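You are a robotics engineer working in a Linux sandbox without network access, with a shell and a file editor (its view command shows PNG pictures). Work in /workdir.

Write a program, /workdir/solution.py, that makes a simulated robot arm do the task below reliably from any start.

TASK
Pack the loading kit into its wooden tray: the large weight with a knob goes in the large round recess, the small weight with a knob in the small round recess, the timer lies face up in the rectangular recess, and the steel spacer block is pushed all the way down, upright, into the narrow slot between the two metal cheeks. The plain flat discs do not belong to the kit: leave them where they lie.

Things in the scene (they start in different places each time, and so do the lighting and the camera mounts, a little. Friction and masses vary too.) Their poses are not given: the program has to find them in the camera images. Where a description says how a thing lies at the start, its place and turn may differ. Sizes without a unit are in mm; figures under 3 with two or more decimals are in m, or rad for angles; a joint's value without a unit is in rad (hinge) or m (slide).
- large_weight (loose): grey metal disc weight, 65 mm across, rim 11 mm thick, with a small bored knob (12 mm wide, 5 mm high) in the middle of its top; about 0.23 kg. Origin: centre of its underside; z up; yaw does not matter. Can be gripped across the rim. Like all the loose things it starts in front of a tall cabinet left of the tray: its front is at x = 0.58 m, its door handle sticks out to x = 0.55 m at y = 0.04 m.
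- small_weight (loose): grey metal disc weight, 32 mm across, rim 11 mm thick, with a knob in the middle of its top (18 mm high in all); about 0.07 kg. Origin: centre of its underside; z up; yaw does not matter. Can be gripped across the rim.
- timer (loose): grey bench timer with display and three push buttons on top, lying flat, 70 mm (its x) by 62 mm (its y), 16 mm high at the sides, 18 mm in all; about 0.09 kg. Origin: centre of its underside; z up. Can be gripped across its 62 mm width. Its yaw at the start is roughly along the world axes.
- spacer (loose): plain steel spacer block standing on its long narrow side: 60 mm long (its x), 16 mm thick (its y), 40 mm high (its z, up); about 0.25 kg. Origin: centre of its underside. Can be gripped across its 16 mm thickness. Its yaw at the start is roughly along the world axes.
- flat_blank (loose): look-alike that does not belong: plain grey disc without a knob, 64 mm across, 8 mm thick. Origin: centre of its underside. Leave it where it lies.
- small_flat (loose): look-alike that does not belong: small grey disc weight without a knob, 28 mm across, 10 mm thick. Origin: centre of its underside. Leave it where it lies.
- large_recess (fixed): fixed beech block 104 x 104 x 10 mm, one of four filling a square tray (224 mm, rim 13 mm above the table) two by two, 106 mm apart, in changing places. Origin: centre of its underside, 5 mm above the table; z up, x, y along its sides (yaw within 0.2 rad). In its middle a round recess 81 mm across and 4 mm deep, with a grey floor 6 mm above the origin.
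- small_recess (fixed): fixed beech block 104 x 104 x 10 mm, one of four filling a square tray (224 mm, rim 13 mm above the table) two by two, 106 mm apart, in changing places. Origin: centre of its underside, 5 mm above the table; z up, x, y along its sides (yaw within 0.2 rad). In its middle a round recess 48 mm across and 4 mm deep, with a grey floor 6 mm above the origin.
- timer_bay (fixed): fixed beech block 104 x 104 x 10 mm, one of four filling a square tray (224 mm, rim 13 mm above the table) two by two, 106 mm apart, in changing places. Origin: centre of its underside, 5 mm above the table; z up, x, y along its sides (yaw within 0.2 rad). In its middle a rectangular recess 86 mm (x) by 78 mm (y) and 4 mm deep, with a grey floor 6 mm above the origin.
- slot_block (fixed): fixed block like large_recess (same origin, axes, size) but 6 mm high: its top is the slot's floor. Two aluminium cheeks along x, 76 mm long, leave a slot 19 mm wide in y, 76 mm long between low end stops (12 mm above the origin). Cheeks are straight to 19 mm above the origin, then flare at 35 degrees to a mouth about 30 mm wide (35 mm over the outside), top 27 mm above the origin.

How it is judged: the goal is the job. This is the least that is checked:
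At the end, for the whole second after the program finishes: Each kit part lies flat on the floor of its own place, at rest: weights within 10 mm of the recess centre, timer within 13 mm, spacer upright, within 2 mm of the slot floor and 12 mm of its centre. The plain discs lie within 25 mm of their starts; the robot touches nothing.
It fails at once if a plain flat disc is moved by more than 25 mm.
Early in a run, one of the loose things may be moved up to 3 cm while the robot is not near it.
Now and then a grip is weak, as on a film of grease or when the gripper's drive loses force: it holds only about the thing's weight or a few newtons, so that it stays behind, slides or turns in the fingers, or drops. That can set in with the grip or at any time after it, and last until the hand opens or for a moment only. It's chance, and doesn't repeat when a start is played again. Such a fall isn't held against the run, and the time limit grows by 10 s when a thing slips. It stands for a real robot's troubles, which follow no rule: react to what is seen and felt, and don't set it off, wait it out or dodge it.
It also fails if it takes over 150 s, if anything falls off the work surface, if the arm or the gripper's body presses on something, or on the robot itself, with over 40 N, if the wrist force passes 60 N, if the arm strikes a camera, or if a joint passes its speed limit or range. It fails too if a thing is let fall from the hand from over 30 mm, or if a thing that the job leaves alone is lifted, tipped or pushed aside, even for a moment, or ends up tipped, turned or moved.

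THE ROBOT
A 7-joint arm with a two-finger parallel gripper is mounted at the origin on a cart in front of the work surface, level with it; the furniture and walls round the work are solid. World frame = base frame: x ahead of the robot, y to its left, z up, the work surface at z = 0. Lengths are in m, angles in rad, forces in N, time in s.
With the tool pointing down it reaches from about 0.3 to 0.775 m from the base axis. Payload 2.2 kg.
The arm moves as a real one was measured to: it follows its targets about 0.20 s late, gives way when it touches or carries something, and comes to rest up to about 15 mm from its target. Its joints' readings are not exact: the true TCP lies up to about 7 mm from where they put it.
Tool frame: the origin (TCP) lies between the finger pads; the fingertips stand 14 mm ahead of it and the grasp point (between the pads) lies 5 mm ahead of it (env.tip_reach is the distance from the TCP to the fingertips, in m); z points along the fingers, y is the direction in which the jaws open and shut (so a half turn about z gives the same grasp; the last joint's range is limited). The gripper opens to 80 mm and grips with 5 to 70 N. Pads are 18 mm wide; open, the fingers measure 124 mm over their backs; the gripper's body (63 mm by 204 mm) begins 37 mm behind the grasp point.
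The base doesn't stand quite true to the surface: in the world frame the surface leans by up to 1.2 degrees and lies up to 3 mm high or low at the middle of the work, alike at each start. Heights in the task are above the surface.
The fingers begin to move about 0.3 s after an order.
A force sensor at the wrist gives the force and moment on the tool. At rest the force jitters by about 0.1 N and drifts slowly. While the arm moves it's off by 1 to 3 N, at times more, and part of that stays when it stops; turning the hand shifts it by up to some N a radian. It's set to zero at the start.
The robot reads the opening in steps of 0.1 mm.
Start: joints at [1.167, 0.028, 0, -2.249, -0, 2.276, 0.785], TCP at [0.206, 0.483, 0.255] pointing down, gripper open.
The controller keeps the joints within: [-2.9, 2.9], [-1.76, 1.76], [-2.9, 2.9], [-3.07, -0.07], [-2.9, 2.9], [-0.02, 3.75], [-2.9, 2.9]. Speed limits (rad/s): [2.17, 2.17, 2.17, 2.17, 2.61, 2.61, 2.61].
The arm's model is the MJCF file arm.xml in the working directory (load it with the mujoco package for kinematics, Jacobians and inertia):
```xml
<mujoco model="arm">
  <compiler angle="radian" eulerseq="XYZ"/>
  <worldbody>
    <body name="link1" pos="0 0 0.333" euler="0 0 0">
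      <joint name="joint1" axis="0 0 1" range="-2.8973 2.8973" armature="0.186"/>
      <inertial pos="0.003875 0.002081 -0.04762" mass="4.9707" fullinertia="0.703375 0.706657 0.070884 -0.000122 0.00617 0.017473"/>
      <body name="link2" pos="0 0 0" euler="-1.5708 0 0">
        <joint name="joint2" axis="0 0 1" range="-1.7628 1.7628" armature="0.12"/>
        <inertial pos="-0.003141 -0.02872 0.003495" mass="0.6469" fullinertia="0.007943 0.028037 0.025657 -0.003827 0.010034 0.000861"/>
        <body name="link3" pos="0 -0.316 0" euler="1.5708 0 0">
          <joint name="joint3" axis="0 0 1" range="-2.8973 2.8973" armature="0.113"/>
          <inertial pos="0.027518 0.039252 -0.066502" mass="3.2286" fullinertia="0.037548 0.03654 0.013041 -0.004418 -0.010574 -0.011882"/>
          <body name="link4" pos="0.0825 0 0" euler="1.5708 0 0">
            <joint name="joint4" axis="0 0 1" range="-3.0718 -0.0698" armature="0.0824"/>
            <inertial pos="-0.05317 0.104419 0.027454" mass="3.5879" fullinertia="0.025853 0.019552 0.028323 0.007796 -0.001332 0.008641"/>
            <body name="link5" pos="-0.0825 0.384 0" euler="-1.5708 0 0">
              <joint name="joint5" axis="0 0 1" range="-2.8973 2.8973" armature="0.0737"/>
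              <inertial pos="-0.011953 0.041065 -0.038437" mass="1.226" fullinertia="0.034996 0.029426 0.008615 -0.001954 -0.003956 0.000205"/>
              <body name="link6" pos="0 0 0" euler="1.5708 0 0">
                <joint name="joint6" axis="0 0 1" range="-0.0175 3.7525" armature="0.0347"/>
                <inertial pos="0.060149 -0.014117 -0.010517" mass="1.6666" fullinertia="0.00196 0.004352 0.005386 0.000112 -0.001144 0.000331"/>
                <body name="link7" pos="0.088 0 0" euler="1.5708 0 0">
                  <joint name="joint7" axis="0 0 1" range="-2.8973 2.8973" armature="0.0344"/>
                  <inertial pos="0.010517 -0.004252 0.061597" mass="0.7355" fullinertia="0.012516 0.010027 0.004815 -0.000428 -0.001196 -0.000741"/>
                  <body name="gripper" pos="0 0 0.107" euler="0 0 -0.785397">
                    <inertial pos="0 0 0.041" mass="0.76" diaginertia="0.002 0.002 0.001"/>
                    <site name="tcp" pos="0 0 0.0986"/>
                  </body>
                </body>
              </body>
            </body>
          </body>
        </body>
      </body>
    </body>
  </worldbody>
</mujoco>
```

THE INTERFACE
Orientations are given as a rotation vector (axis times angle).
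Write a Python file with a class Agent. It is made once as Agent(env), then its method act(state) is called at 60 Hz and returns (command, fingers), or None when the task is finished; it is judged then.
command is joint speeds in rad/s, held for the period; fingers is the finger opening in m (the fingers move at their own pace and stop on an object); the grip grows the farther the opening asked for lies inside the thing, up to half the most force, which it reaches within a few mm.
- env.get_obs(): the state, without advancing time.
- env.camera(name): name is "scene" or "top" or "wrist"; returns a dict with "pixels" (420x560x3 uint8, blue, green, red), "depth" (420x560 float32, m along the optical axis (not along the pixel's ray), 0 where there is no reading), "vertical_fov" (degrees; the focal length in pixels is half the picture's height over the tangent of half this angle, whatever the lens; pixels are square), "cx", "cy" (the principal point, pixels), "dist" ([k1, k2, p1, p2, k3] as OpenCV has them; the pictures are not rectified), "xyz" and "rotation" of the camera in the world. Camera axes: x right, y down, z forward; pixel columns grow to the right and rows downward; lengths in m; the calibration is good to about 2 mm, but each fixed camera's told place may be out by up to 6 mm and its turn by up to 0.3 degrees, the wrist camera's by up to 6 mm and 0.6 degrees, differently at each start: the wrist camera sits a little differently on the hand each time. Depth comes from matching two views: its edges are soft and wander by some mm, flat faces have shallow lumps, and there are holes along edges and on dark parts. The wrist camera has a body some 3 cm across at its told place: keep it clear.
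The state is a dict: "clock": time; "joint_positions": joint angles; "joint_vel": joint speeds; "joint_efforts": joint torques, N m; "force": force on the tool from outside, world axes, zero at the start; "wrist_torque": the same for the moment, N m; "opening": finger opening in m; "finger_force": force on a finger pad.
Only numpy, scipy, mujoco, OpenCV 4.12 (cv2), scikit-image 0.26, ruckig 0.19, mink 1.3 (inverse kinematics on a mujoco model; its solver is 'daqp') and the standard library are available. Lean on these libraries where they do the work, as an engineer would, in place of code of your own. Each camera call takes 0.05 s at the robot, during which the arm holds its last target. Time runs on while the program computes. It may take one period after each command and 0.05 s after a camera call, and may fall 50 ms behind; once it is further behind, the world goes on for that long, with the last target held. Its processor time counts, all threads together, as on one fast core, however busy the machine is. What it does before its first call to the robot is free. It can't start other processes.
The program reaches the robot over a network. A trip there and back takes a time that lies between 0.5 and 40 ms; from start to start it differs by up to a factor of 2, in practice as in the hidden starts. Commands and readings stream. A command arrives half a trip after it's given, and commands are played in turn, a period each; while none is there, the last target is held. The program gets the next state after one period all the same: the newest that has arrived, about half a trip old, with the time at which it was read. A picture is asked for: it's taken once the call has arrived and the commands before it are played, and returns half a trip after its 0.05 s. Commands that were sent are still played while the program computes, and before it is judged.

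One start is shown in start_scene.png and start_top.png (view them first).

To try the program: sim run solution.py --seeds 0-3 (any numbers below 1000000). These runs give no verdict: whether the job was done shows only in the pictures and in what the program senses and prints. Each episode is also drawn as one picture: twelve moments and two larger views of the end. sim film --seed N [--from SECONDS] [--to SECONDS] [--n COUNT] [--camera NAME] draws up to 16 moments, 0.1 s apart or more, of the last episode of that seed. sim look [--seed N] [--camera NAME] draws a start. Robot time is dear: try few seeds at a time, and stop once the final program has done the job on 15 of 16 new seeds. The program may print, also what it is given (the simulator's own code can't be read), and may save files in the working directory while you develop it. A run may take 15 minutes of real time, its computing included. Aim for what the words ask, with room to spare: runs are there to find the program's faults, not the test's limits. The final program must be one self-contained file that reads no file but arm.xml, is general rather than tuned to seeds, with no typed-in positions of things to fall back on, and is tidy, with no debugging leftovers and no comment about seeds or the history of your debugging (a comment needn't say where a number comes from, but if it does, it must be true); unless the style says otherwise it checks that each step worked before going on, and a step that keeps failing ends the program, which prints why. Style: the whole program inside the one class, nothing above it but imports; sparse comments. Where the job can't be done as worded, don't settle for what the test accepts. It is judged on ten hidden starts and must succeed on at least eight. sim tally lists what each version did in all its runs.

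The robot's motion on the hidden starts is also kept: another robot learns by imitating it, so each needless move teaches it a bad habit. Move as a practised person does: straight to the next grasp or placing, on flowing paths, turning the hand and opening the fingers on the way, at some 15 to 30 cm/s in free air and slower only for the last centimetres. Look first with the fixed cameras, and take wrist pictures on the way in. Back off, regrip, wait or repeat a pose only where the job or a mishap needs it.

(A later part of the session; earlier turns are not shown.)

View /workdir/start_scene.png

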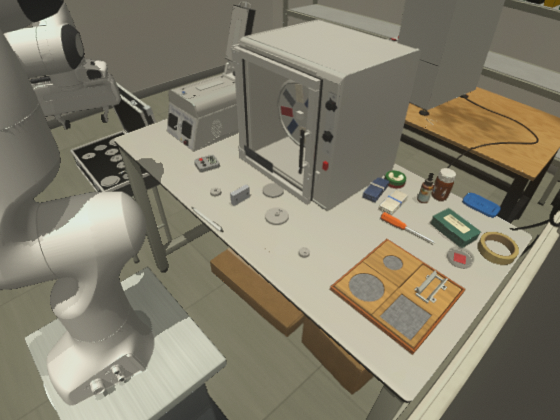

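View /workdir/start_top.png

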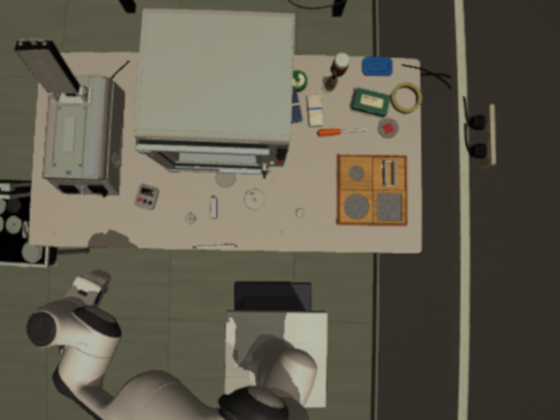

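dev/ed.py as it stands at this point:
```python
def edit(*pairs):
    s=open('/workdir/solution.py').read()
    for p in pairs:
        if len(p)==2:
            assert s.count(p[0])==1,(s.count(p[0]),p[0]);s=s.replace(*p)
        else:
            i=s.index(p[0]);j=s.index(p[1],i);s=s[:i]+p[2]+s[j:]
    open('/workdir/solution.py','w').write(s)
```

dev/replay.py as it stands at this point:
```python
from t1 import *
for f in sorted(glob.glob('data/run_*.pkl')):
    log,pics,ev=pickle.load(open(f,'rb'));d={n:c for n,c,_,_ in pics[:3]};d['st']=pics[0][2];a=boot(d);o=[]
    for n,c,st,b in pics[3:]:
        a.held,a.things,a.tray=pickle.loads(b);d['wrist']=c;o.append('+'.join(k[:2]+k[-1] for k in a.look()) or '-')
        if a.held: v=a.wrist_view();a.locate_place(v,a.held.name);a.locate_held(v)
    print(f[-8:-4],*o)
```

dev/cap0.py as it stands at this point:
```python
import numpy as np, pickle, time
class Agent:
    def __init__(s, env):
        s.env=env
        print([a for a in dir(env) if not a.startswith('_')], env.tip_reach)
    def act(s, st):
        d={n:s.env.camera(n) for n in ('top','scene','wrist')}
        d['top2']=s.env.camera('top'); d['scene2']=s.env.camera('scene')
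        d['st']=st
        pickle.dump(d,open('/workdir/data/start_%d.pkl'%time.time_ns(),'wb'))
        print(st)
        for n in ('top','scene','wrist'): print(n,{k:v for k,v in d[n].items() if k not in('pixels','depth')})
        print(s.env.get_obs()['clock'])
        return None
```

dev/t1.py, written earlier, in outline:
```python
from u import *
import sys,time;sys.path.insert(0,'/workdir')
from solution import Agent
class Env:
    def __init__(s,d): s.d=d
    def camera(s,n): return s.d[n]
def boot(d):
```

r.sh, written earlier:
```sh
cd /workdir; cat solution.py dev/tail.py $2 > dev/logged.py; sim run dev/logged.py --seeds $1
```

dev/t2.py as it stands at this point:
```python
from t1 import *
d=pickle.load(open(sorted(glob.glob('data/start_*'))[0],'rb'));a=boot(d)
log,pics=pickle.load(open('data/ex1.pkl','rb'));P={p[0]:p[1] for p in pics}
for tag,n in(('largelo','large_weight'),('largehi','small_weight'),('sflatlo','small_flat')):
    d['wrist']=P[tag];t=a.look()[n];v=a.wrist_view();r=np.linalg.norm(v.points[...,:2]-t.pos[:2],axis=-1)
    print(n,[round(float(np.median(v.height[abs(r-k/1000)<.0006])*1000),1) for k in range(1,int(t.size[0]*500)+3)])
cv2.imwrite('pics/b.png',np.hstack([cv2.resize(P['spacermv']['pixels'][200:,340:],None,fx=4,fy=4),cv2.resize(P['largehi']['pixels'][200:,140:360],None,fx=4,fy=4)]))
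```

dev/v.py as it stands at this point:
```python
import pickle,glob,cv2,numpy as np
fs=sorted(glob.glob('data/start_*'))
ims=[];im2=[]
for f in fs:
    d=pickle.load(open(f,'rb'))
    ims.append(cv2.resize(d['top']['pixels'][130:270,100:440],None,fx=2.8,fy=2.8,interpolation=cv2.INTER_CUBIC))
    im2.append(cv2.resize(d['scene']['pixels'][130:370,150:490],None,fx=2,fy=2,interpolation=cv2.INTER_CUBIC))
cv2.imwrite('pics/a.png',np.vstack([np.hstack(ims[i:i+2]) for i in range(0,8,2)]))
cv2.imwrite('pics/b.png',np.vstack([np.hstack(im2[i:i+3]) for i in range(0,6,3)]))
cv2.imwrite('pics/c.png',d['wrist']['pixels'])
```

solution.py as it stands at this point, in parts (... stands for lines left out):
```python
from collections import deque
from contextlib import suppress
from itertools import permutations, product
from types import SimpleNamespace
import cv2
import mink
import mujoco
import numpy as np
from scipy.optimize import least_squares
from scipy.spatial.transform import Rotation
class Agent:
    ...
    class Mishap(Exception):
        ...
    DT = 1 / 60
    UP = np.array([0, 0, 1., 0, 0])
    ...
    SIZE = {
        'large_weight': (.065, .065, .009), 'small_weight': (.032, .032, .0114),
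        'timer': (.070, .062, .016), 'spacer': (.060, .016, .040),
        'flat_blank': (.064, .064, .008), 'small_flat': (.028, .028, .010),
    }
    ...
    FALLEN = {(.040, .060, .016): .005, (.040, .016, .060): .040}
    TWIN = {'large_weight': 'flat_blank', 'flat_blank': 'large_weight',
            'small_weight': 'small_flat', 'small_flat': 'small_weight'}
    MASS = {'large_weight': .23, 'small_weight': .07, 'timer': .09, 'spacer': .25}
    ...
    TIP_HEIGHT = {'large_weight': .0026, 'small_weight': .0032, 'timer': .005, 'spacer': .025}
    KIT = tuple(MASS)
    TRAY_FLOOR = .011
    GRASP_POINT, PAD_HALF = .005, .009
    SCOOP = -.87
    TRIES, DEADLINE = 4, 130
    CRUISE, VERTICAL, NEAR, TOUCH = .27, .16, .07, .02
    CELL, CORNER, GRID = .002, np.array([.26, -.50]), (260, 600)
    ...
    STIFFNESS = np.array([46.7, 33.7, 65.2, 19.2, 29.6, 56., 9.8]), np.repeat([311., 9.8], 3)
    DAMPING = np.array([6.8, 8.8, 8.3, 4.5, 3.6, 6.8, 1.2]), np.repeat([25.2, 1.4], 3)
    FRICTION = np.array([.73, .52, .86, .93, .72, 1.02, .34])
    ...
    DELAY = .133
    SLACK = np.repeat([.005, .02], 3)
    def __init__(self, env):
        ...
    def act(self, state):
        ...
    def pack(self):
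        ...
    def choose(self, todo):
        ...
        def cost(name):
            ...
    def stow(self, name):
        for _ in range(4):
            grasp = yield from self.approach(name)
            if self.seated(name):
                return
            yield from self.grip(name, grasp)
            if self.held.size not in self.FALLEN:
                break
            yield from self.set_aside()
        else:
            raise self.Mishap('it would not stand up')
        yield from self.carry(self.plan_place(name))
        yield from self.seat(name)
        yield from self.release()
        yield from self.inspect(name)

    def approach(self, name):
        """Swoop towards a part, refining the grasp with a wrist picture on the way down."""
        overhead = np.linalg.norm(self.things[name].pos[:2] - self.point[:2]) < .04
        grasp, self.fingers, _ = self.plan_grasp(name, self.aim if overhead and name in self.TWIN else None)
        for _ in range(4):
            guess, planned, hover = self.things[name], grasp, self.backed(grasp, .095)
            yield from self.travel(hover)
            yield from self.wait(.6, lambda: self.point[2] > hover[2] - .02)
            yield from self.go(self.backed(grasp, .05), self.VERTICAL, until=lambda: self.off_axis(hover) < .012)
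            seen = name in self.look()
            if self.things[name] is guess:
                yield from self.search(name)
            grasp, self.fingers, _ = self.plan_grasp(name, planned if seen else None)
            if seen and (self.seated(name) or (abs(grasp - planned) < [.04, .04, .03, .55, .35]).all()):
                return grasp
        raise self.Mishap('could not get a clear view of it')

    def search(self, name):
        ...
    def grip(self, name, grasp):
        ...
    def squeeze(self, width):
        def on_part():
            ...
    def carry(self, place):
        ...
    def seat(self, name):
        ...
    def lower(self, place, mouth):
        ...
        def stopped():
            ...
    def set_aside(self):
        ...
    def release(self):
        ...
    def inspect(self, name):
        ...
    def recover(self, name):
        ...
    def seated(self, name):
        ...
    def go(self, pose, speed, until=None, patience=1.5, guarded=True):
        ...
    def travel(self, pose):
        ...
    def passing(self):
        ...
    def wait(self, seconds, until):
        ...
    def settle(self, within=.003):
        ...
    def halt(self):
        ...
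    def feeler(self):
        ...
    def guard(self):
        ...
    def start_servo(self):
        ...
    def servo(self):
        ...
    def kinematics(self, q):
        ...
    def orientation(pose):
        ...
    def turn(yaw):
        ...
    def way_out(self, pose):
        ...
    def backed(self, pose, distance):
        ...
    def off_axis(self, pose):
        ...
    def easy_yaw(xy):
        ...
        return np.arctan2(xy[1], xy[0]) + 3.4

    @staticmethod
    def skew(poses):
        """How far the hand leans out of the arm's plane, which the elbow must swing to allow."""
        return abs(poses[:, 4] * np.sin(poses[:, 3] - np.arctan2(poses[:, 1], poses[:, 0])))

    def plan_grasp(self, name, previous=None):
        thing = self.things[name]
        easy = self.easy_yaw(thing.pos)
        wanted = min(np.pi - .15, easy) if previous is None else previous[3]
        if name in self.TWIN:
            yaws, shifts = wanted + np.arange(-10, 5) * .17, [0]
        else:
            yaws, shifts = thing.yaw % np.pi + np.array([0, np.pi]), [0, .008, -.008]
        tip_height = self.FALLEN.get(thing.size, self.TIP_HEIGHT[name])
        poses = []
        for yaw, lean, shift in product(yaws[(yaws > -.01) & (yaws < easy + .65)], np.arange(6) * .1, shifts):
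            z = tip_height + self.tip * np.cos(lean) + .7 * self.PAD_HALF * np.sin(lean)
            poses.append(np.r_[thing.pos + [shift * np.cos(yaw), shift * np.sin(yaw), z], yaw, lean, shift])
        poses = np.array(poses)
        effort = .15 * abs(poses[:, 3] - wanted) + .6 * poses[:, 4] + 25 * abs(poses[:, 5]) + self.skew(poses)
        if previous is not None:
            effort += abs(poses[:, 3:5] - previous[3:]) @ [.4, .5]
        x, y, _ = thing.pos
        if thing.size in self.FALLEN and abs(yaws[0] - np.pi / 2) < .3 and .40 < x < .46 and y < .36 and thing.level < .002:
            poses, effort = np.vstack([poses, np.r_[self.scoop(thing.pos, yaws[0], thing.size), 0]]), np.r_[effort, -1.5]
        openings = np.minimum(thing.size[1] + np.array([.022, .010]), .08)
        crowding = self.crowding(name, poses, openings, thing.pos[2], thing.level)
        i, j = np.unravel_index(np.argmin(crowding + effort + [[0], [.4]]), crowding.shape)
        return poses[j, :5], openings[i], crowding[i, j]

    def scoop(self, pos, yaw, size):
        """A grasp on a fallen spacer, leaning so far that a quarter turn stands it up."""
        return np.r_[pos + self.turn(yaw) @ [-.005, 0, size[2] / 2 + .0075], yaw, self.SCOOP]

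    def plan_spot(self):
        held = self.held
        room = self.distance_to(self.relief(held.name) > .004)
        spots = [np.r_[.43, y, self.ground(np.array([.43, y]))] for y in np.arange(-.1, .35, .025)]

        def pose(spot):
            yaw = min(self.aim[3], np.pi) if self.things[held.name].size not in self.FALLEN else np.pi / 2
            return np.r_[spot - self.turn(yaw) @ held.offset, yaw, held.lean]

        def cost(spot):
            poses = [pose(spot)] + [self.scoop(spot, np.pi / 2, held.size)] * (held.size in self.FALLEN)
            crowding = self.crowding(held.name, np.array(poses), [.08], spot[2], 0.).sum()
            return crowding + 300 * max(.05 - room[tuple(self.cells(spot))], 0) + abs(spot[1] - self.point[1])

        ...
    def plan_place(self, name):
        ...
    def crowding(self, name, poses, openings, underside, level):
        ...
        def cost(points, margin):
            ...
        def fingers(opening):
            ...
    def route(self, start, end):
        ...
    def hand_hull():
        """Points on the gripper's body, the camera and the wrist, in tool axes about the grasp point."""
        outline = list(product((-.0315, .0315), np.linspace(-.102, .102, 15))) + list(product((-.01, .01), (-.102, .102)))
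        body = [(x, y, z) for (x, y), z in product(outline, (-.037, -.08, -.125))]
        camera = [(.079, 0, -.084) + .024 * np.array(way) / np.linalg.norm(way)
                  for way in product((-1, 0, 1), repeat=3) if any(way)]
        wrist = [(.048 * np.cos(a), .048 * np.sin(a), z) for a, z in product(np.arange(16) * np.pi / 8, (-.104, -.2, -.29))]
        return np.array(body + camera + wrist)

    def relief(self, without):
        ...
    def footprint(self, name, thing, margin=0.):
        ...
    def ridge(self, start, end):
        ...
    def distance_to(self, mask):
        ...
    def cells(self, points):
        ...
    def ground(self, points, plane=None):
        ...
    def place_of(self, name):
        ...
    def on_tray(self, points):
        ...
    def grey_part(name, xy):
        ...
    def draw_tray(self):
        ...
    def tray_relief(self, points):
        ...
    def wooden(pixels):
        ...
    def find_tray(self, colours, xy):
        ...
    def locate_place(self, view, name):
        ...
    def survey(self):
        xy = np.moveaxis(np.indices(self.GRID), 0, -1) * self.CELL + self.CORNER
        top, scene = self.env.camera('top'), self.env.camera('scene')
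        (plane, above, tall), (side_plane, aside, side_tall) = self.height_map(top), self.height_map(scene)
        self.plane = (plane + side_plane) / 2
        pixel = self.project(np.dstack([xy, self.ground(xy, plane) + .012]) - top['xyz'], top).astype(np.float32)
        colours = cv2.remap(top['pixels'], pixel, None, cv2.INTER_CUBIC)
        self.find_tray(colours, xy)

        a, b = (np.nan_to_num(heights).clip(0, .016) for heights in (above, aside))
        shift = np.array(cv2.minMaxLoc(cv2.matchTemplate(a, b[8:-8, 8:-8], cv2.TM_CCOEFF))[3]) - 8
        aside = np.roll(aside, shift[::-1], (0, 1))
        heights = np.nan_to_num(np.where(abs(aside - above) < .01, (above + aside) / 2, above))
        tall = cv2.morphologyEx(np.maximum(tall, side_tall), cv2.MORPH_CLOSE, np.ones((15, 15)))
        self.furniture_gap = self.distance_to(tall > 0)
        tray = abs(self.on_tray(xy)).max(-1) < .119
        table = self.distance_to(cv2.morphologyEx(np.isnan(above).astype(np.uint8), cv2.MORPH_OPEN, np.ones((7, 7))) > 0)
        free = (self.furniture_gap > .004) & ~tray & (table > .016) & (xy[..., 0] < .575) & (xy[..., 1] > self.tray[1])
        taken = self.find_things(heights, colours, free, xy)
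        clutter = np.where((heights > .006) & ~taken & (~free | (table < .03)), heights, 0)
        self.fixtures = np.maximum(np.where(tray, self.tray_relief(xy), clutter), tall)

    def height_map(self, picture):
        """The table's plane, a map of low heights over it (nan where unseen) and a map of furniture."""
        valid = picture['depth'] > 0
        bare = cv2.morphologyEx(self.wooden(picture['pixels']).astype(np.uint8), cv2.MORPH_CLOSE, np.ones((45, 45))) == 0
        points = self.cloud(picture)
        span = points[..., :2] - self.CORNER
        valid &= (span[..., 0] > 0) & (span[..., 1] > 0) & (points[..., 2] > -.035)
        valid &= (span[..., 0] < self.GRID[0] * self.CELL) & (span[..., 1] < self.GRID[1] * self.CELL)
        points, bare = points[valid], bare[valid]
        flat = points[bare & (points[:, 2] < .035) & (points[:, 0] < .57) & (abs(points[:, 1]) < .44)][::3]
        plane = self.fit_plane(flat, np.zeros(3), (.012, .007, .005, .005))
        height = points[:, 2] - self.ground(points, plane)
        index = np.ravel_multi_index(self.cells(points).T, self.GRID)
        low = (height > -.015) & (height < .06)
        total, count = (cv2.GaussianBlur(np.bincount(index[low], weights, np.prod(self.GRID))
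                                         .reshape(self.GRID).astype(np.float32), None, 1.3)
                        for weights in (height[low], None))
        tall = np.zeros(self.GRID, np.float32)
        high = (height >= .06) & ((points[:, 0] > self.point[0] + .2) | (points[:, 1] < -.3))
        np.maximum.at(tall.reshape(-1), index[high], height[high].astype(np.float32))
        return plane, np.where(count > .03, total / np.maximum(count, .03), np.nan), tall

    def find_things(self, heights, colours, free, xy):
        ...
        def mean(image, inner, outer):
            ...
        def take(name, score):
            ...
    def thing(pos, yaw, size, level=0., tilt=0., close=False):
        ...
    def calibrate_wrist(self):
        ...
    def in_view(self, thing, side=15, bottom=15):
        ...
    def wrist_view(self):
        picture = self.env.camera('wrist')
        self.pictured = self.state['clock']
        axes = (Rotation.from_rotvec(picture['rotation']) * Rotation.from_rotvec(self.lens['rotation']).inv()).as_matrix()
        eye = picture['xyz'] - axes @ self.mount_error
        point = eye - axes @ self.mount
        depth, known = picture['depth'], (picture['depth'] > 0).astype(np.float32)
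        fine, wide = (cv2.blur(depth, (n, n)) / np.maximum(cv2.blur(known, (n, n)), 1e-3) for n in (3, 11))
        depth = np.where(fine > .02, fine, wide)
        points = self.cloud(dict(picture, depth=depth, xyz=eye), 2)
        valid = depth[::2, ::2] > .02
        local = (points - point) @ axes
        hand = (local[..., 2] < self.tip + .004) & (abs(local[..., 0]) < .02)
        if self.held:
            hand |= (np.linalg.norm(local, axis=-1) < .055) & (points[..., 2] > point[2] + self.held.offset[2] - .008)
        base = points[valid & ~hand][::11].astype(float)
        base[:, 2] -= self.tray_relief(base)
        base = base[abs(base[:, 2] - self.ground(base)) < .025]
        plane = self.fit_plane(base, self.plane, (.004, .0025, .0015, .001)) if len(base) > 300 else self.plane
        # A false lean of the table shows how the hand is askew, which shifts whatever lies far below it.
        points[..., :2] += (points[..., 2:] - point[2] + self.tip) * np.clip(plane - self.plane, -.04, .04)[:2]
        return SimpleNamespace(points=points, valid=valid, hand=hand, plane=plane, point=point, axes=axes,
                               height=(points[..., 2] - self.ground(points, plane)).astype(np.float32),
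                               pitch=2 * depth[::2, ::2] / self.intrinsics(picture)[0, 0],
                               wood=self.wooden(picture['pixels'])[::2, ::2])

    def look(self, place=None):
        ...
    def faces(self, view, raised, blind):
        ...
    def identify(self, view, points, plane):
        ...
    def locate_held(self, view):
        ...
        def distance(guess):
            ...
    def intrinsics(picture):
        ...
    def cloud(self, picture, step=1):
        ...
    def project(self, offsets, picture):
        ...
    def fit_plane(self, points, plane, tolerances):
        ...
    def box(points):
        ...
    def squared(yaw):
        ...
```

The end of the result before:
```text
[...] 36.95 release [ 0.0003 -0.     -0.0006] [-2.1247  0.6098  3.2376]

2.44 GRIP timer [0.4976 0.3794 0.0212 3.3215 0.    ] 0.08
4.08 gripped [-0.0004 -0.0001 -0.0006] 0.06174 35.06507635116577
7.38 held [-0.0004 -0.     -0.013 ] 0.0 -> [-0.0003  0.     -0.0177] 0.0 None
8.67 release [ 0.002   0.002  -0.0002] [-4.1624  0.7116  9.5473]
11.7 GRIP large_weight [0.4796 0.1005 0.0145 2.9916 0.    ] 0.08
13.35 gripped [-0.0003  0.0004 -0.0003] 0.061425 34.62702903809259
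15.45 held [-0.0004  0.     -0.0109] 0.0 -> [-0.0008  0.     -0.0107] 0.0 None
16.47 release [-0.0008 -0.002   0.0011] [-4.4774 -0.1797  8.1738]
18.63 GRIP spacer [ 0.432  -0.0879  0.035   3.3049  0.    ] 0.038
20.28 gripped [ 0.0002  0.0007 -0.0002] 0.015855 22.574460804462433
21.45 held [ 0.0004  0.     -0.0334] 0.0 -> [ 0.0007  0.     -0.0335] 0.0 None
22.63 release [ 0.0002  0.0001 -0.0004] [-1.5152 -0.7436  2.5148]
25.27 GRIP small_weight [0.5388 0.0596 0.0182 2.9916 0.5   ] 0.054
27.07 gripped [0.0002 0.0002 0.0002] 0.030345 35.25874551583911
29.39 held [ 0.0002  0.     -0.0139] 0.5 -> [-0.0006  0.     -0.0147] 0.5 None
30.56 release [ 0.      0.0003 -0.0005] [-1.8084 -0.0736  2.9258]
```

```bash
cd /workdir; cat > dev/e10.py <<'E'
from ed import edit
edit(("        if thing.size in self.FALLEN and abs(yaws[0]","        openings = np.min","""        open_table = .40 < x < .46 and y < .36 and thing.level < .002
        if thing.size in self.FALLEN and abs(yaws[0] - np.pi / 2) < .3 and open_table:
            poses = np.vstack([poses, np.r_[self.scoop(thing.pos, yaws[0], thing.size), 0]])
            effort = np.r_[effort, -1.5]
"""),
("15))) + list(product((-.01","15)))\n        outline += list(product((-.01"),
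("np.sin(a), z) for a, z in","np.sin(a), z)\n                 for a, z in"),
("        table = self.distance_to(cv2.morphologyEx(np.isnan(above).astype(np.uint8), cv2.MORPH_OPEN, np.ones((7, 7))) > 0)",
"        unseen = cv2.morphologyEx(np.isnan(above).astype(np.uint8), cv2.MORPH_OPEN, np.ones((7, 7)))\n        table = self.distance_to(unseen > 0)"),
("        bare = cv2.morphologyEx(self.wooden(picture['pixels']).astype(np.uint8), cv2","        wood = self.wooden(picture['pixels']).astype(np.uint8)\n        bare = cv2.morphologyEx(wood, cv2"),
("        axes = (Rotation.from_rotvec(picture['rotation']) * Rotation.from_rotvec(self.lens['rotation']).inv()).as_matrix()",
"        turn = Rotation.from_rotvec(picture['rotation']) * Rotation.from_rotvec(self.lens['rotation']).inv()\n        axes = turn.as_matrix()"))
E
python3 dev/e10.py; export OMP_NUM_THREADS=1 OPENBLAS_NUM_THREADS=1; python3 dev/replay.py | tail -1 && python3 dev/t4.py | tail -1 && md5sum solution.py && sim run solution.py --seeds 100-103 && sim run solution.py --seeds 104-107
```

```text
6418 smt tir+smt - tir lat - lat smt - smt spr - spr
spacer [ 0.0001 -0.0001 -0.0001] [-0.0008 -0.0014 -0.0002]
21a177386b576d810b4ca17d4dc09c16  solution.py
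seed 100: ran (34.61 s, 0.17 s of it while the program computed)
  peaks (forces smoothed over 0.04 s; joint_speed as a share of its limit): {'wrist_N': 6.87, 'joint_speed': 0.6}
  printed:
    All four parts were seen lying in their places.
seed 101: ran (34.68 s, 0.16 s of it while the program computed)
  peaks (forces smoothed over 0.04 s; joint_speed as a share of its limit): {'wrist_N': 7.49, 'joint_speed': 0.73}
  printed:
    All four parts were seen lying in their places.
seed 102: ran (36.88 s, 0.16 s of it while the program computed)
  peaks (forces smoothed over 0.04 s; joint_speed as a share of its limit): {'wrist_N': 7.5, 'joint_speed': 0.6}
  printed:
    All four parts were seen lying in their places.
seed 103: ran (37.19 s, 0.17 s of it while the program computed)
  peaks (forces smoothed over 0.04 s; joint_speed as a share of its limit): {'wrist_N': 7.06, 'joint_speed': 0.6}
  printed:
    All four parts were seen lying in their places.
seed 100 drawn, picture: /workdir/pics/film_36_100.png
seed 101 drawn, picture: /workdir/pics/film_36_101.png
seed 102 drawn, picture: /workdir/pics/film_36_102.png
seed 103 drawn, picture: /workdir/pics/film_36_103.png
4 run
seed 104: ran (33.62 s, 0.16 s of it while the program computed)
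  peaks (forces smoothed over 0.04 s; joint_speed as a share of its limit): {'wrist_N': 5.6, 'joint_speed': 0.68}
  printed:
    All four parts were seen lying in their places.
seed 105: ran (43.21 s, 0.17 s of it while the program computed)
  peaks (forces smoothed over 0.04 s; joint_speed as a share of its limit): {'wrist_N': 5.9, 'joint_speed': 0.6}
  printed:
    spacer: it slipped out of the fingers
    All four parts were seen lying in their places.
seed 106: ran (35.53 s, 0.17 s of it while the program computed)
  peaks (forces smoothed over 0.04 s; joint_speed as a share of its limit): {'wrist_N': 6.99, 'joint_speed': 0.61}
  printed:
    All four parts were seen lying in their places.
seed 107: ran (36.87 s, 0.16 s of it while the program computed)
  peaks (forces smoothed over 0.04 s; joint_speed as a share of its limit): {'wrist_N': 7.7, 'joint_speed': 0.65}
  printed:
    All four parts were seen lying in their places.
seed 104 drawn, picture: /workdir/pics/film_40_104.png
seed 105 drawn, picture: /workdir/pics/film_40_105.png
seed 106 drawn, picture: /workdir/pics/film_40_106.png
seed 107 drawn, picture: /workdir/pics/film_40_107.png
4 run
```

```bash
cd /workdir; sim run solution.py --seeds 108-111 | grep -v drawn; sim run solution.py --seeds 112-115 | grep -v drawn; sim film --seed 100 --from 0 --to 34.6 --n 2 --camera top; python3 -c "
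import cv2,glob;print(cv2.imread(glob.glob('pics/part_*_100.png')[0]).shape)"
```

```text
seed 108: ran (35.38 s, 0.16 s of it while the program computed)
  peaks (forces smoothed over 0.04 s; joint_speed as a share of its limit): {'wrist_N': 7.5, 'joint_speed': 0.66}
  printed:
    All four parts were seen lying in their places.
seed 109: ran (35.83 s, 0.16 s of it while the program computed)
  peaks (forces smoothed over 0.04 s; joint_speed as a share of its limit): {'wrist_N': 5.63, 'joint_speed': 0.61}
  printed:
    All four parts were seen lying in their places.
seed 110: ran (39.74 s, 0.16 s of it while the program computed)
  peaks (forces smoothed over 0.04 s; joint_speed as a share of its limit): {'wrist_N': 6.47, 'joint_speed': 0.62}
  printed:
    spacer: it slipped out of the fingers
    All four parts were seen lying in their places.
seed 111: ran (30.63 s, 0.15 s of it while the program computed)
  peaks (forces smoothed over 0.04 s; joint_speed as a share of its limit): {'wrist_N': 18.91, 'joint_speed': 0.63}
  printed:
    spacer: the hand ran into something
    spacer: the fingers were stopped above it
    spacer: the hand ran into something
    spacer: the fingers were stopped above it
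    Stopped: spacer failed 4 times; not packed: spacer
4 run
seed 112: ran (41.08 s, 0.17 s of it while the program computed)
  peaks (forces smoothed over 0.04 s; joint_speed as a share of its limit): {'wrist_N': 6.95, 'joint_speed': 0.73}
  printed:
    All four parts were seen lying in their places.
seed 113: ran (36.08 s, 0.18 s of it while the program computed)
  peaks (forces smoothed over 0.04 s; joint_speed as a share of its limit): {'wrist_N': 7.35, 'joint_speed': 0.63}
  printed:
    All four parts were seen lying in their places.
seed 114: ran (36.78 s, 0.17 s of it while the program computed)
  peaks (forces smoothed over 0.04 s; joint_speed as a share of its limit): {'wrist_N': 7.57, 'joint_speed': 0.69}
  printed:
    All four parts were seen lying in their places.
seed 115: ran (34.3 s, 0.17 s of it while the program computed)
  peaks (forces smoothed over 0.04 s; joint_speed as a share of its limit): {'wrist_N': 7.25, 'joint_speed': 0.64}
  printed:
    All four parts were seen lying in their places.
4 run
picture: /workdir/pics/part_3_100.png
(450, 1200, 3)
```

```bash
cd /workdir; cp pics/film_*_111.png pics/b.png; sim film --seed 111 --from 20 --to 25.5 --n 16 --camera wrist; cp pics/part_*_111.png pics/c.png
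```

View /workdir/pics/b.png

View /workdir/pics/c.png

```text
picture: /workdir/pics/part_4_111.png
```

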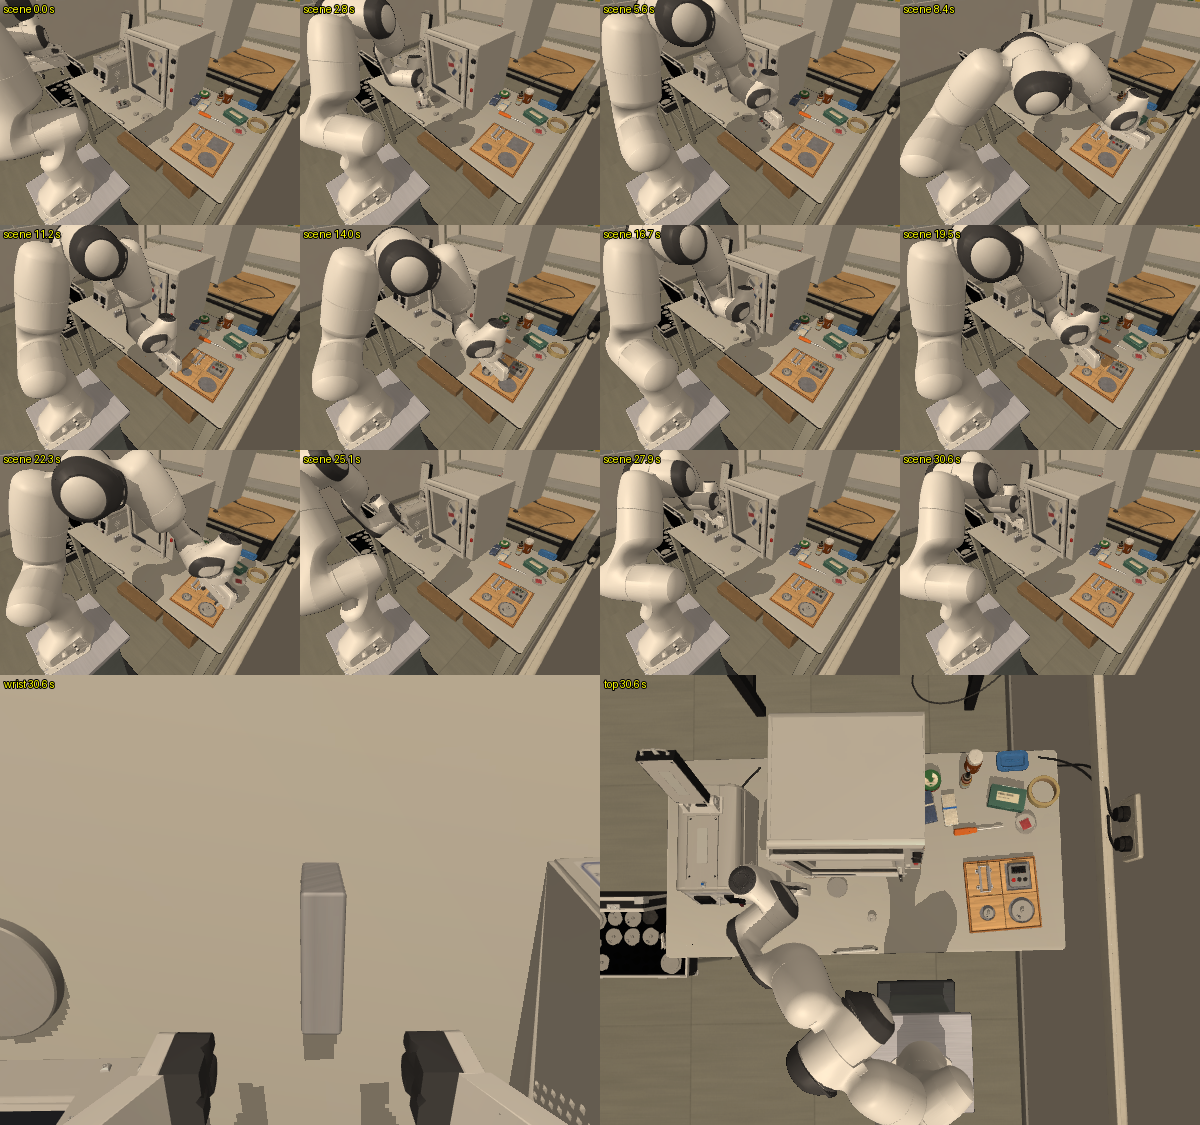

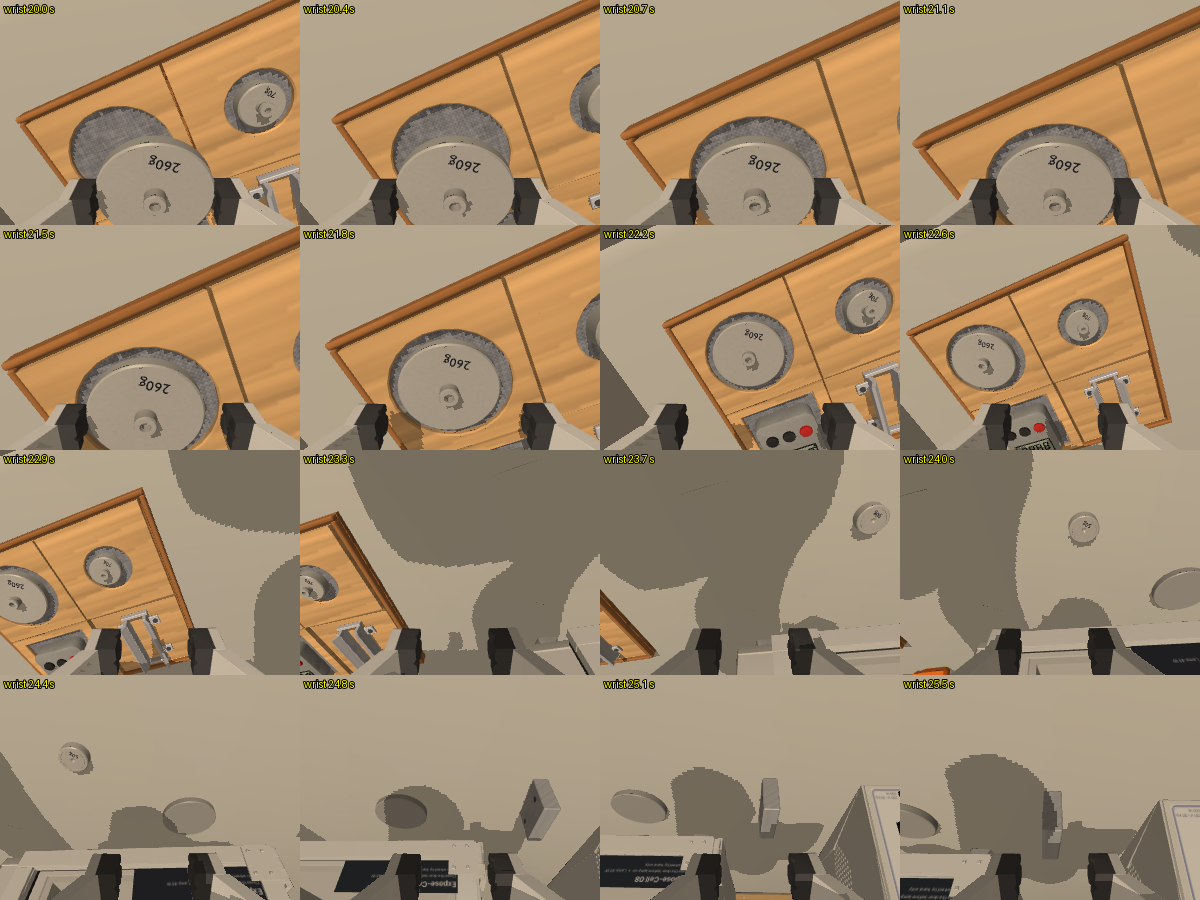

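```bash
cd /workdir; sim run dev/cap0.py --seeds 111 >/dev/null; cat > dev/t6.py <<'E'
from t1 import *
d=pickle.load(open(sorted(glob.glob('data/start_*'))[-1],'rb'));a=boot(d)
t=a.things['spacer'];print(t.pos,t.yaw,a.plan_grasp('spacer'))
for sh in(0,.008,.02):
    y=t.yaw%np.pi;y+=np.pi*(y<1.5)
    P=np.array([np.r_[t.pos+[sh*np.cos(y),sh*np.sin(y),.035],y,l] for l in np.arange(9)*.1]);print(sh,a.crowding('spacer',P,[.038],t.pos[2],0).round(1))
cv2.imwrite('pics/a.png',cv2.resize(np.vstack([draw(a,d),cm(a.fixtures,0,.3)]),None,fx=2.5,fy=2.5))
import re
for f in sorted(glob.glob('data/run_*.txt')):
    s={}
    for n,v in re.findall(r'GRIP (timer|spacer) \[(.*?)\]',open(f).read()): s.setdefault(n,np.array(v.split(),float)[[0,1,3,4]].round(2))
    if s: print(s)
E
python3 dev/t6.py
```

View /workdir/pics/a.png

```text
[0.512  0.417  0.0045] 3.141592653589793 (array([0.504 , 0.417 , 0.04  , 3.1416, 0.5   ]), np.float64(0.038), np.float32(2.9830222))
0 [[28.7 23.1 18.2 13.   9.3  6.5  6.5  2.1  1.5]]
0.008 [[18.2 13.8 10.1  7.1  6.5  3.   1.8  0.5  0. ]]
0.02 [[8.6 7.9 5.2 2.1 0.9 0.1 0.  0.  0. ]]
{'spacer': array([0.46, 0.44, 3.18, 0.  ]), 'timer': array([0.46, 0.17, 3.32, 0.  ])}
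{'timer': array([0.5 , 0.38, 3.32, 0.  ]), 'spacer': array([ 0.43, -0.09,  3.29,  0.  ])}
{'timer': array([ 0.49, -0.02,  3.64,  0.  ]), 'spacer': array([0.5 , 0.1 , 3.49, 0.4 ])}
{'spacer': array([ 0.5 , -0.01,  3.  ,  0.1 ]), 'timer': array([0.45, 0.09, 3.22, 0.  ])}
{'timer': array([0.5 , 0.3 , 3.23, 0.  ]), 'spacer': array([0.49, 0.13, 2.96, 0.  ])}
{'timer': array([0.49, 0.42, 3.39, 0.  ]), 'spacer': array([ 0.47, -0.05,  3.56,  0.  ])}
{'timer': array([ 0.45, -0.05,  2.97,  0.  ]), 'spacer': array([0.52, 0.37, 3.27, 0.  ])}
{'timer': array([0.47, 0.02, 2.94, 0.  ]), 'spacer': array([0.46, 0.18, 3.21, 0.  ])}
{'timer': array([0.52, 0.36, 3.05, 0.  ]), 'spacer': array([0.5 , 0.22, 3.06, 0.  ])}
{'timer': array([ 0.45, -0.05,  2.97,  0.  ]), 'spacer': array([0.52, 0.37, 3.25, 0.  ])}
{'timer': array([ 0.45, -0.05,  2.97,  0.  ]), 'spacer': array([0.52, 0.38, 3.26, 0.  ])}
{'timer': array([0.48, 0.35, 3.26, 0.  ]), 'spacer': array([ 0.46, -0.04,  3.43,  0.  ])}
{'timer': array([ 0.45, -0.05,  2.97,  0.  ]), 'spacer': array([0.52, 0.38, 3.27, 0.  ])}
{'timer': array([0.5 , 0.38, 3.32, 0.  ]), 'spacer': array([ 0.43, -0.09,  3.3 ,  0.  ])}
{'timer': array([0.47, 0.18, 3.29, 0.  ]), 'spacer': array([0.49, 0.42, 3.08, 0.5 ])}
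{'timer': array([0.45, 0.2 , 3.39, 0.  ]), 'spacer': array([ 0.43, -0.08,  3.28,  0.  ])}
```

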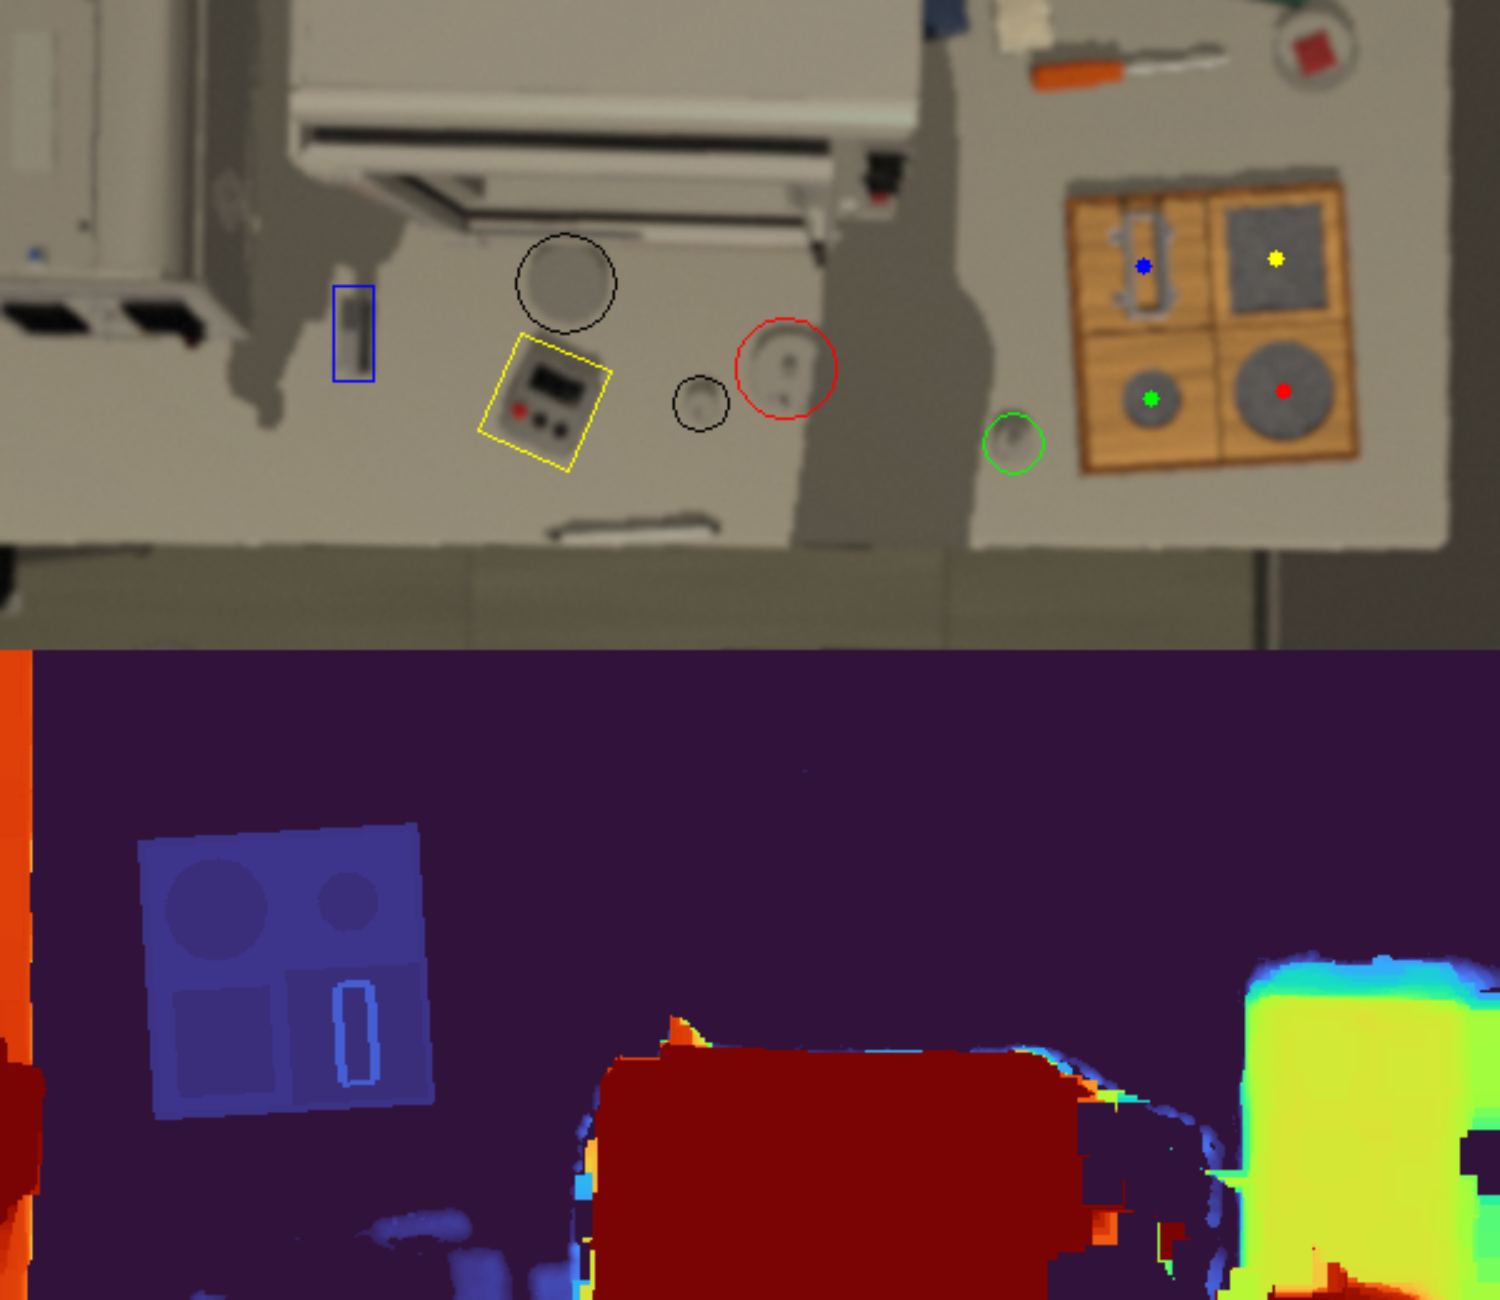

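```bash
cd /workdir; cat > dev/t7.py <<'E'
from t1 import *
from itertools import product
rng=np.random.default_rng(0);A=[boot(pickle.load(open(f,'rb'))) for f in sorted(glob.glob('data/start_*'))]
for n in('spacer','timer'):
    out=[];bad=[]
    C=np.array(list(product(np.arange(8)*.1,(0,.008,.015,.021),(0,-.15,.15,-.3,.3))))
    for i in range(900):
        a=A[i%len(A)];p=rng.uniform([.425,-.09],[.52,.44])
        if rng.random()<.14: u=rng.uniform(0,7);p+=rng.uniform(.015,.03)*np.array([np.cos(u),np.sin(u)])
        y=np.pi+rng.uniform(-.5,.5);a.things={n:a.thing(np.r_[p,0],y,a.SIZE[n])};l,s,tw=C.T
        P=np.c_[p[0]+s*np.cos(y),p[1]+s*np.sin(y),a.TIP_HEIGHT[n]+.0086*np.cos(l)+.0063*np.sin(l),y+tw,l]
        c=14-7*np.sqrt(a.crowding(n,P,[a.SIZE[n][1]+.015],0,0)[0])
        out.append([c[k].max() for k in((l<.55)&(s<.01)&(tw==0),(l<.55)&(tw==0),(l<.65)&(tw==0),tw==0,(l<.55)&(abs(tw)<.2),l<.55)])
        if out[-1][1]<0: bad.append(np.r_[p,y,out[-1]])
    out=np.array(out);print(n,'<3',(out<3).mean(0),'<-3',(out<-3).mean(0),'<-8',(out<-8).mean(0));print(np.array(bad)[:14].round(2))
E
OMP_NUM_THREADS=1 OPENBLAS_NUM_THREADS=1 python3 dev/t7.py
```

```text
spacer <3 [0.0156 0.0056 0.0033 0.0033 0.0022 0.0011] <-3 [0.01   0.0022 0.0022 0.0022 0.0022 0.    ] <-8 [0.0033 0.0022 0.0022 0.0022 0.0022 0.    ]
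[[  0.51   0.42   2.9  -11.46  -1.91  -1.91   1.91   5.48  14.  ]
 [  0.51   0.42   2.74 -21.01 -20.76 -19.93 -16.94 -12.86  -2.74]
 [  0.52   0.44   2.89 -35.28 -24.65 -19.1  -15.28  -9.55   4.65]]
timer <3 [0.0344 0.0267 0.0244 0.0244 0.0189 0.0111] <-3 [0.0244 0.0178 0.0167 0.0167 0.0122 0.01  ] <-8 [0.0178 0.0111 0.0111 0.01   0.01   0.0067]
[[  0.5    0.44   2.82 -21.59 -12.97  -9.67  -5.87   1.81  12.29]
 [  0.52   0.41   2.7  -13.37 -13.37 -13.37 -13.37 -13.37  -5.73]
 [  0.47  -0.08   3.04  -3.64  -3.64  -3.64  -3.64  -1.73  -1.73]
 [  0.52  -0.09   2.82 -43.75 -36.11 -36.11 -36.11 -35.03 -30.39]
 [  0.48  -0.08   3.2  -22.74 -22.74 -22.74 -22.74 -20.58 -18.92]
 [  0.43  -0.07   3.05 -11.28  -1.73  -1.73  -1.73   5.91  11.64]
 [  0.43  -0.08   3.51 -27.39 -18.67 -18.67 -18.67 -11.28  -3.64]
 [  0.43  -0.07   3.04 -18.92  -7.46  -7.46  -7.46   0.18   7.82]
 [  0.45  -0.08   2.77 -12.94  -3.39  -3.39  -3.39   1.26   6.74]
 [  0.48  -0.07   3.04 -24.65 -20.83 -20.83 -20.83 -18.92 -17.84]
 [  0.48   0.42   2.65 -11.46  -3.82   1.91   1.91   1.91  11.46]
 [  0.49  -0.05   3.32  -7.46  -7.21  -7.21  -7.21  -5.55  -5.3 ]
 [  0.51  -0.08   3.04 -20.58 -20.58 -19.75 -19.75 -19.82 -17.01]
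 [  0.51  -0.08   3.17 -38.02 -36.11 -36.11 -36.11 -35.86 -32.29]]
```

```bash
cd /workdir; cat > dev/e11.py <<'E'
from ed import edit
edit(("    def plan_grasp(","    def scoop(",'''    def plan_grasp(self, name, previous=None):
        """The plainest grasp with room for the hand: its pose, finger opening and crowding.

        In a tight spot the hand leans, shifts along the part, or takes the spacer a little twisted
        and lets the closing jaws square it.
        """
        thing = self.things[name]
        easy = self.easy_yaw(thing.pos)
        wanted = min(np.pi - .15, easy) if previous is None else previous[3]
        if name in self.TWIN:
            yaws, shifts = wanted + np.arange(-10, 5) * .17, [0]
        else:
            yaws = thing.yaw % np.pi + np.array([0, np.pi])
            shifts = [shift for shift in (0, -.008, .008, .014, .02) if shift < thing.size[0] / 2 - self.PAD_HALF]
        twists = (0, -.15, .15, -.3, .3) if thing.size == self.SIZE['spacer'] and thing.level < .002 else (0,)
        tip_height = self.FALLEN.get(thing.size, self.TIP_HEIGHT[name])
        poses, effort = [], []
        reachable = yaws[(yaws > -.01) & (yaws < easy + .65)]
        for yaw, lean, shift, twist in product(reachable, np.arange(6) * .1, shifts, twists):
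            if twist and not (lean > .25 and 2 < yaw + twist < easy + .65):
                continue
            z = tip_height + self.tip * np.cos(lean) + .7 * self.PAD_HALF * np.sin(lean)
            poses.append([*(thing.pos + [shift * np.cos(yaw), shift * np.sin(yaw), z]), yaw + twist, lean])
            effort.append(.15 * abs(yaw - wanted) + .6 * lean + 25 * abs(shift) + 4 * abs(twist))
        poses = np.array(poses)
        effort = self.skew(poses) + effort
        if previous is not None:
            effort += abs(poses[:, 3:] - previous[3:]) @ [.4, .5]
        x, y, _ = thing.pos
        open_table = .40 < x < .46 and y < .36 and thing.level < .002
        if thing.size in self.FALLEN and abs(yaws[0] - np.pi / 2) < .3 and open_table:
            poses, effort = np.vstack([poses, self.scoop(thing.pos, yaws[0], thing.size)]), np.r_[effort, -1.5]
        openings = np.minimum(thing.size[1] + np.array([.022, .010]), .08)
        crowding = self.crowding(name, poses, openings, thing.pos[2], thing.level)
        i, j = np.unravel_index(np.argmin(crowding + effort + [[0], [.4]]), crowding.shape)
        return poses[j], openings[i], crowding[i, j]

'''),
("            grasp, self.fingers, _ = self.plan_grasp(name, planned if seen","        raise self.Mishap('could not get","""            grasp, self.fingers, crowding = self.plan_grasp(name, planned if seen else None)
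            if self.seated(name):
                return None
            if seen and crowding > 25:
                raise self.Mishap('there is no room for the hand round it')
            if seen and (abs(grasp - planned) < [.04, .04, .03, .55, .35]).all():
                return grasp
"""),
("""            if self.seated(name):
                return
            yield from self.grip""","""            if grasp is None:
                return
            yield from self.grip"""),
('"""Swoop towards a part, refining the grasp with a wrist picture on the way down."""','"""Swoop towards a part and return a grasp refined on the way down, or None if it is in its place."""'))
E
python3 dev/e11.py; export OMP_NUM_THREADS=1 OPENBLAS_NUM_THREADS=1; python3 dev/t1.py | grep "^   spacer" && sh dev/r.sh 111; tail -9 $(ls -t data/run_*.txt | head -1) | cut -c1-200
```

```text
   spacer [ 0.4314 -0.0873  0.0357  3.2465  0.    ] 0.038 0.0 0.006 0.001 [0.4392 0.4548 0.4627]
   spacer [0.449  0.442  0.0396 3.1416 0.    ] 0.038 0.0 0.007 0.001 [0.4673 0.4839 0.6021]
   spacer [0.4909 0.1363 0.0354 3.0061 0.    ] 0.038 0.0 0.006 0.001 [0.4656 0.4751 0.4698]
   spacer [0.5074 0.0988 0.0389 3.433  0.4   ] 0.038 0.015904805 0.007 0.001 [0.4588 0.4768 0.4932]
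   spacer [ 0.4881 -0.0065  0.032   2.985   0.    ] 0.038 0.0 0.006 0.001 [0.4576 0.5118 0.5463]
   spacer [0.498  0.2217 0.0348 3.0861 0.    ] 0.038 0.0 0.006 0.002 [0.4471 0.5052 0.6143]
   spacer [ 0.4626 -0.0494  0.0366  3.5682  0.    ] 0.038 0.0 0.006 0.001 [0.4625 0.4624 0.4623]
   spacer [0.5039 0.371  0.0368 3.1942 0.    ] 0.038 0.0 0.006 0.001 [0.4737 0.4733 0.4631]
   spacer [0.492  0.417  0.04   3.1416 0.5   ] 0.038 0.07873638 0.006 0.001 [0.4655 0.5026 0.5661]
seed 111: ran (34.33 s, 0.23 s of it while the program computed)
  peaks (forces smoothed over 0.04 s; joint_speed as a share of its limit): {'wrist_N': 8.42, 'joint_speed': 0.63}
  printed:
    All four parts were seen lying in their places.
    /workdir/data/run_19195352908.pkl
       large_weight [-1.4 -3.9] 11.0 0.001;   small_weight [-0.5 -3.6] 11.0 0.031;   timer [ 2.3 -1.3] 11.2 0.01;   spacer [ 2.3 -0.4] 10.9 0.005;
seed 111 drawn, picture: /workdir/pics/film_50_111.png
1 run
21.93 look ('large_weight',) [ 0.4722 -0.3278  0.0584] [('large_weight', array([ 0.4681, -0.3296,  0.0093]), 2.53, 0.011, 0.001)]
25.14 look () [0.4654 0.3992 0.1211] [('spacer', array([0.5375, 0.4119, 0.0082]), 3.09, 0.0, 0.001)]
25.14 GRIP spacer [0.5176 0.4129 0.0438 3.392  0.5   ] 0.038
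27.04 gripped [ 0.0001 -0.0002 -0.    ] 0.016065 32.66924619132714
30.29 tray shift [0.0003 0.003  0.    ]
30.29 held [-0.0191  0.     -0.0355] 0.5 -> [-0.0216  0.     -0.036 ] 0.5 None
31.52 release [0.0006 0.0009 0.0022] [-0.2834  0.5846 -0.4056]
32.48 tray shift [-0.0005 -0.      0.    ]
32.48 look ('spacer',) [ 0.5319 -0.2157  0.0822] [('spacer', array([ 0.5714, -0.214 ,  0.0101]), 0.04, 0.0109, 0.005)]
```

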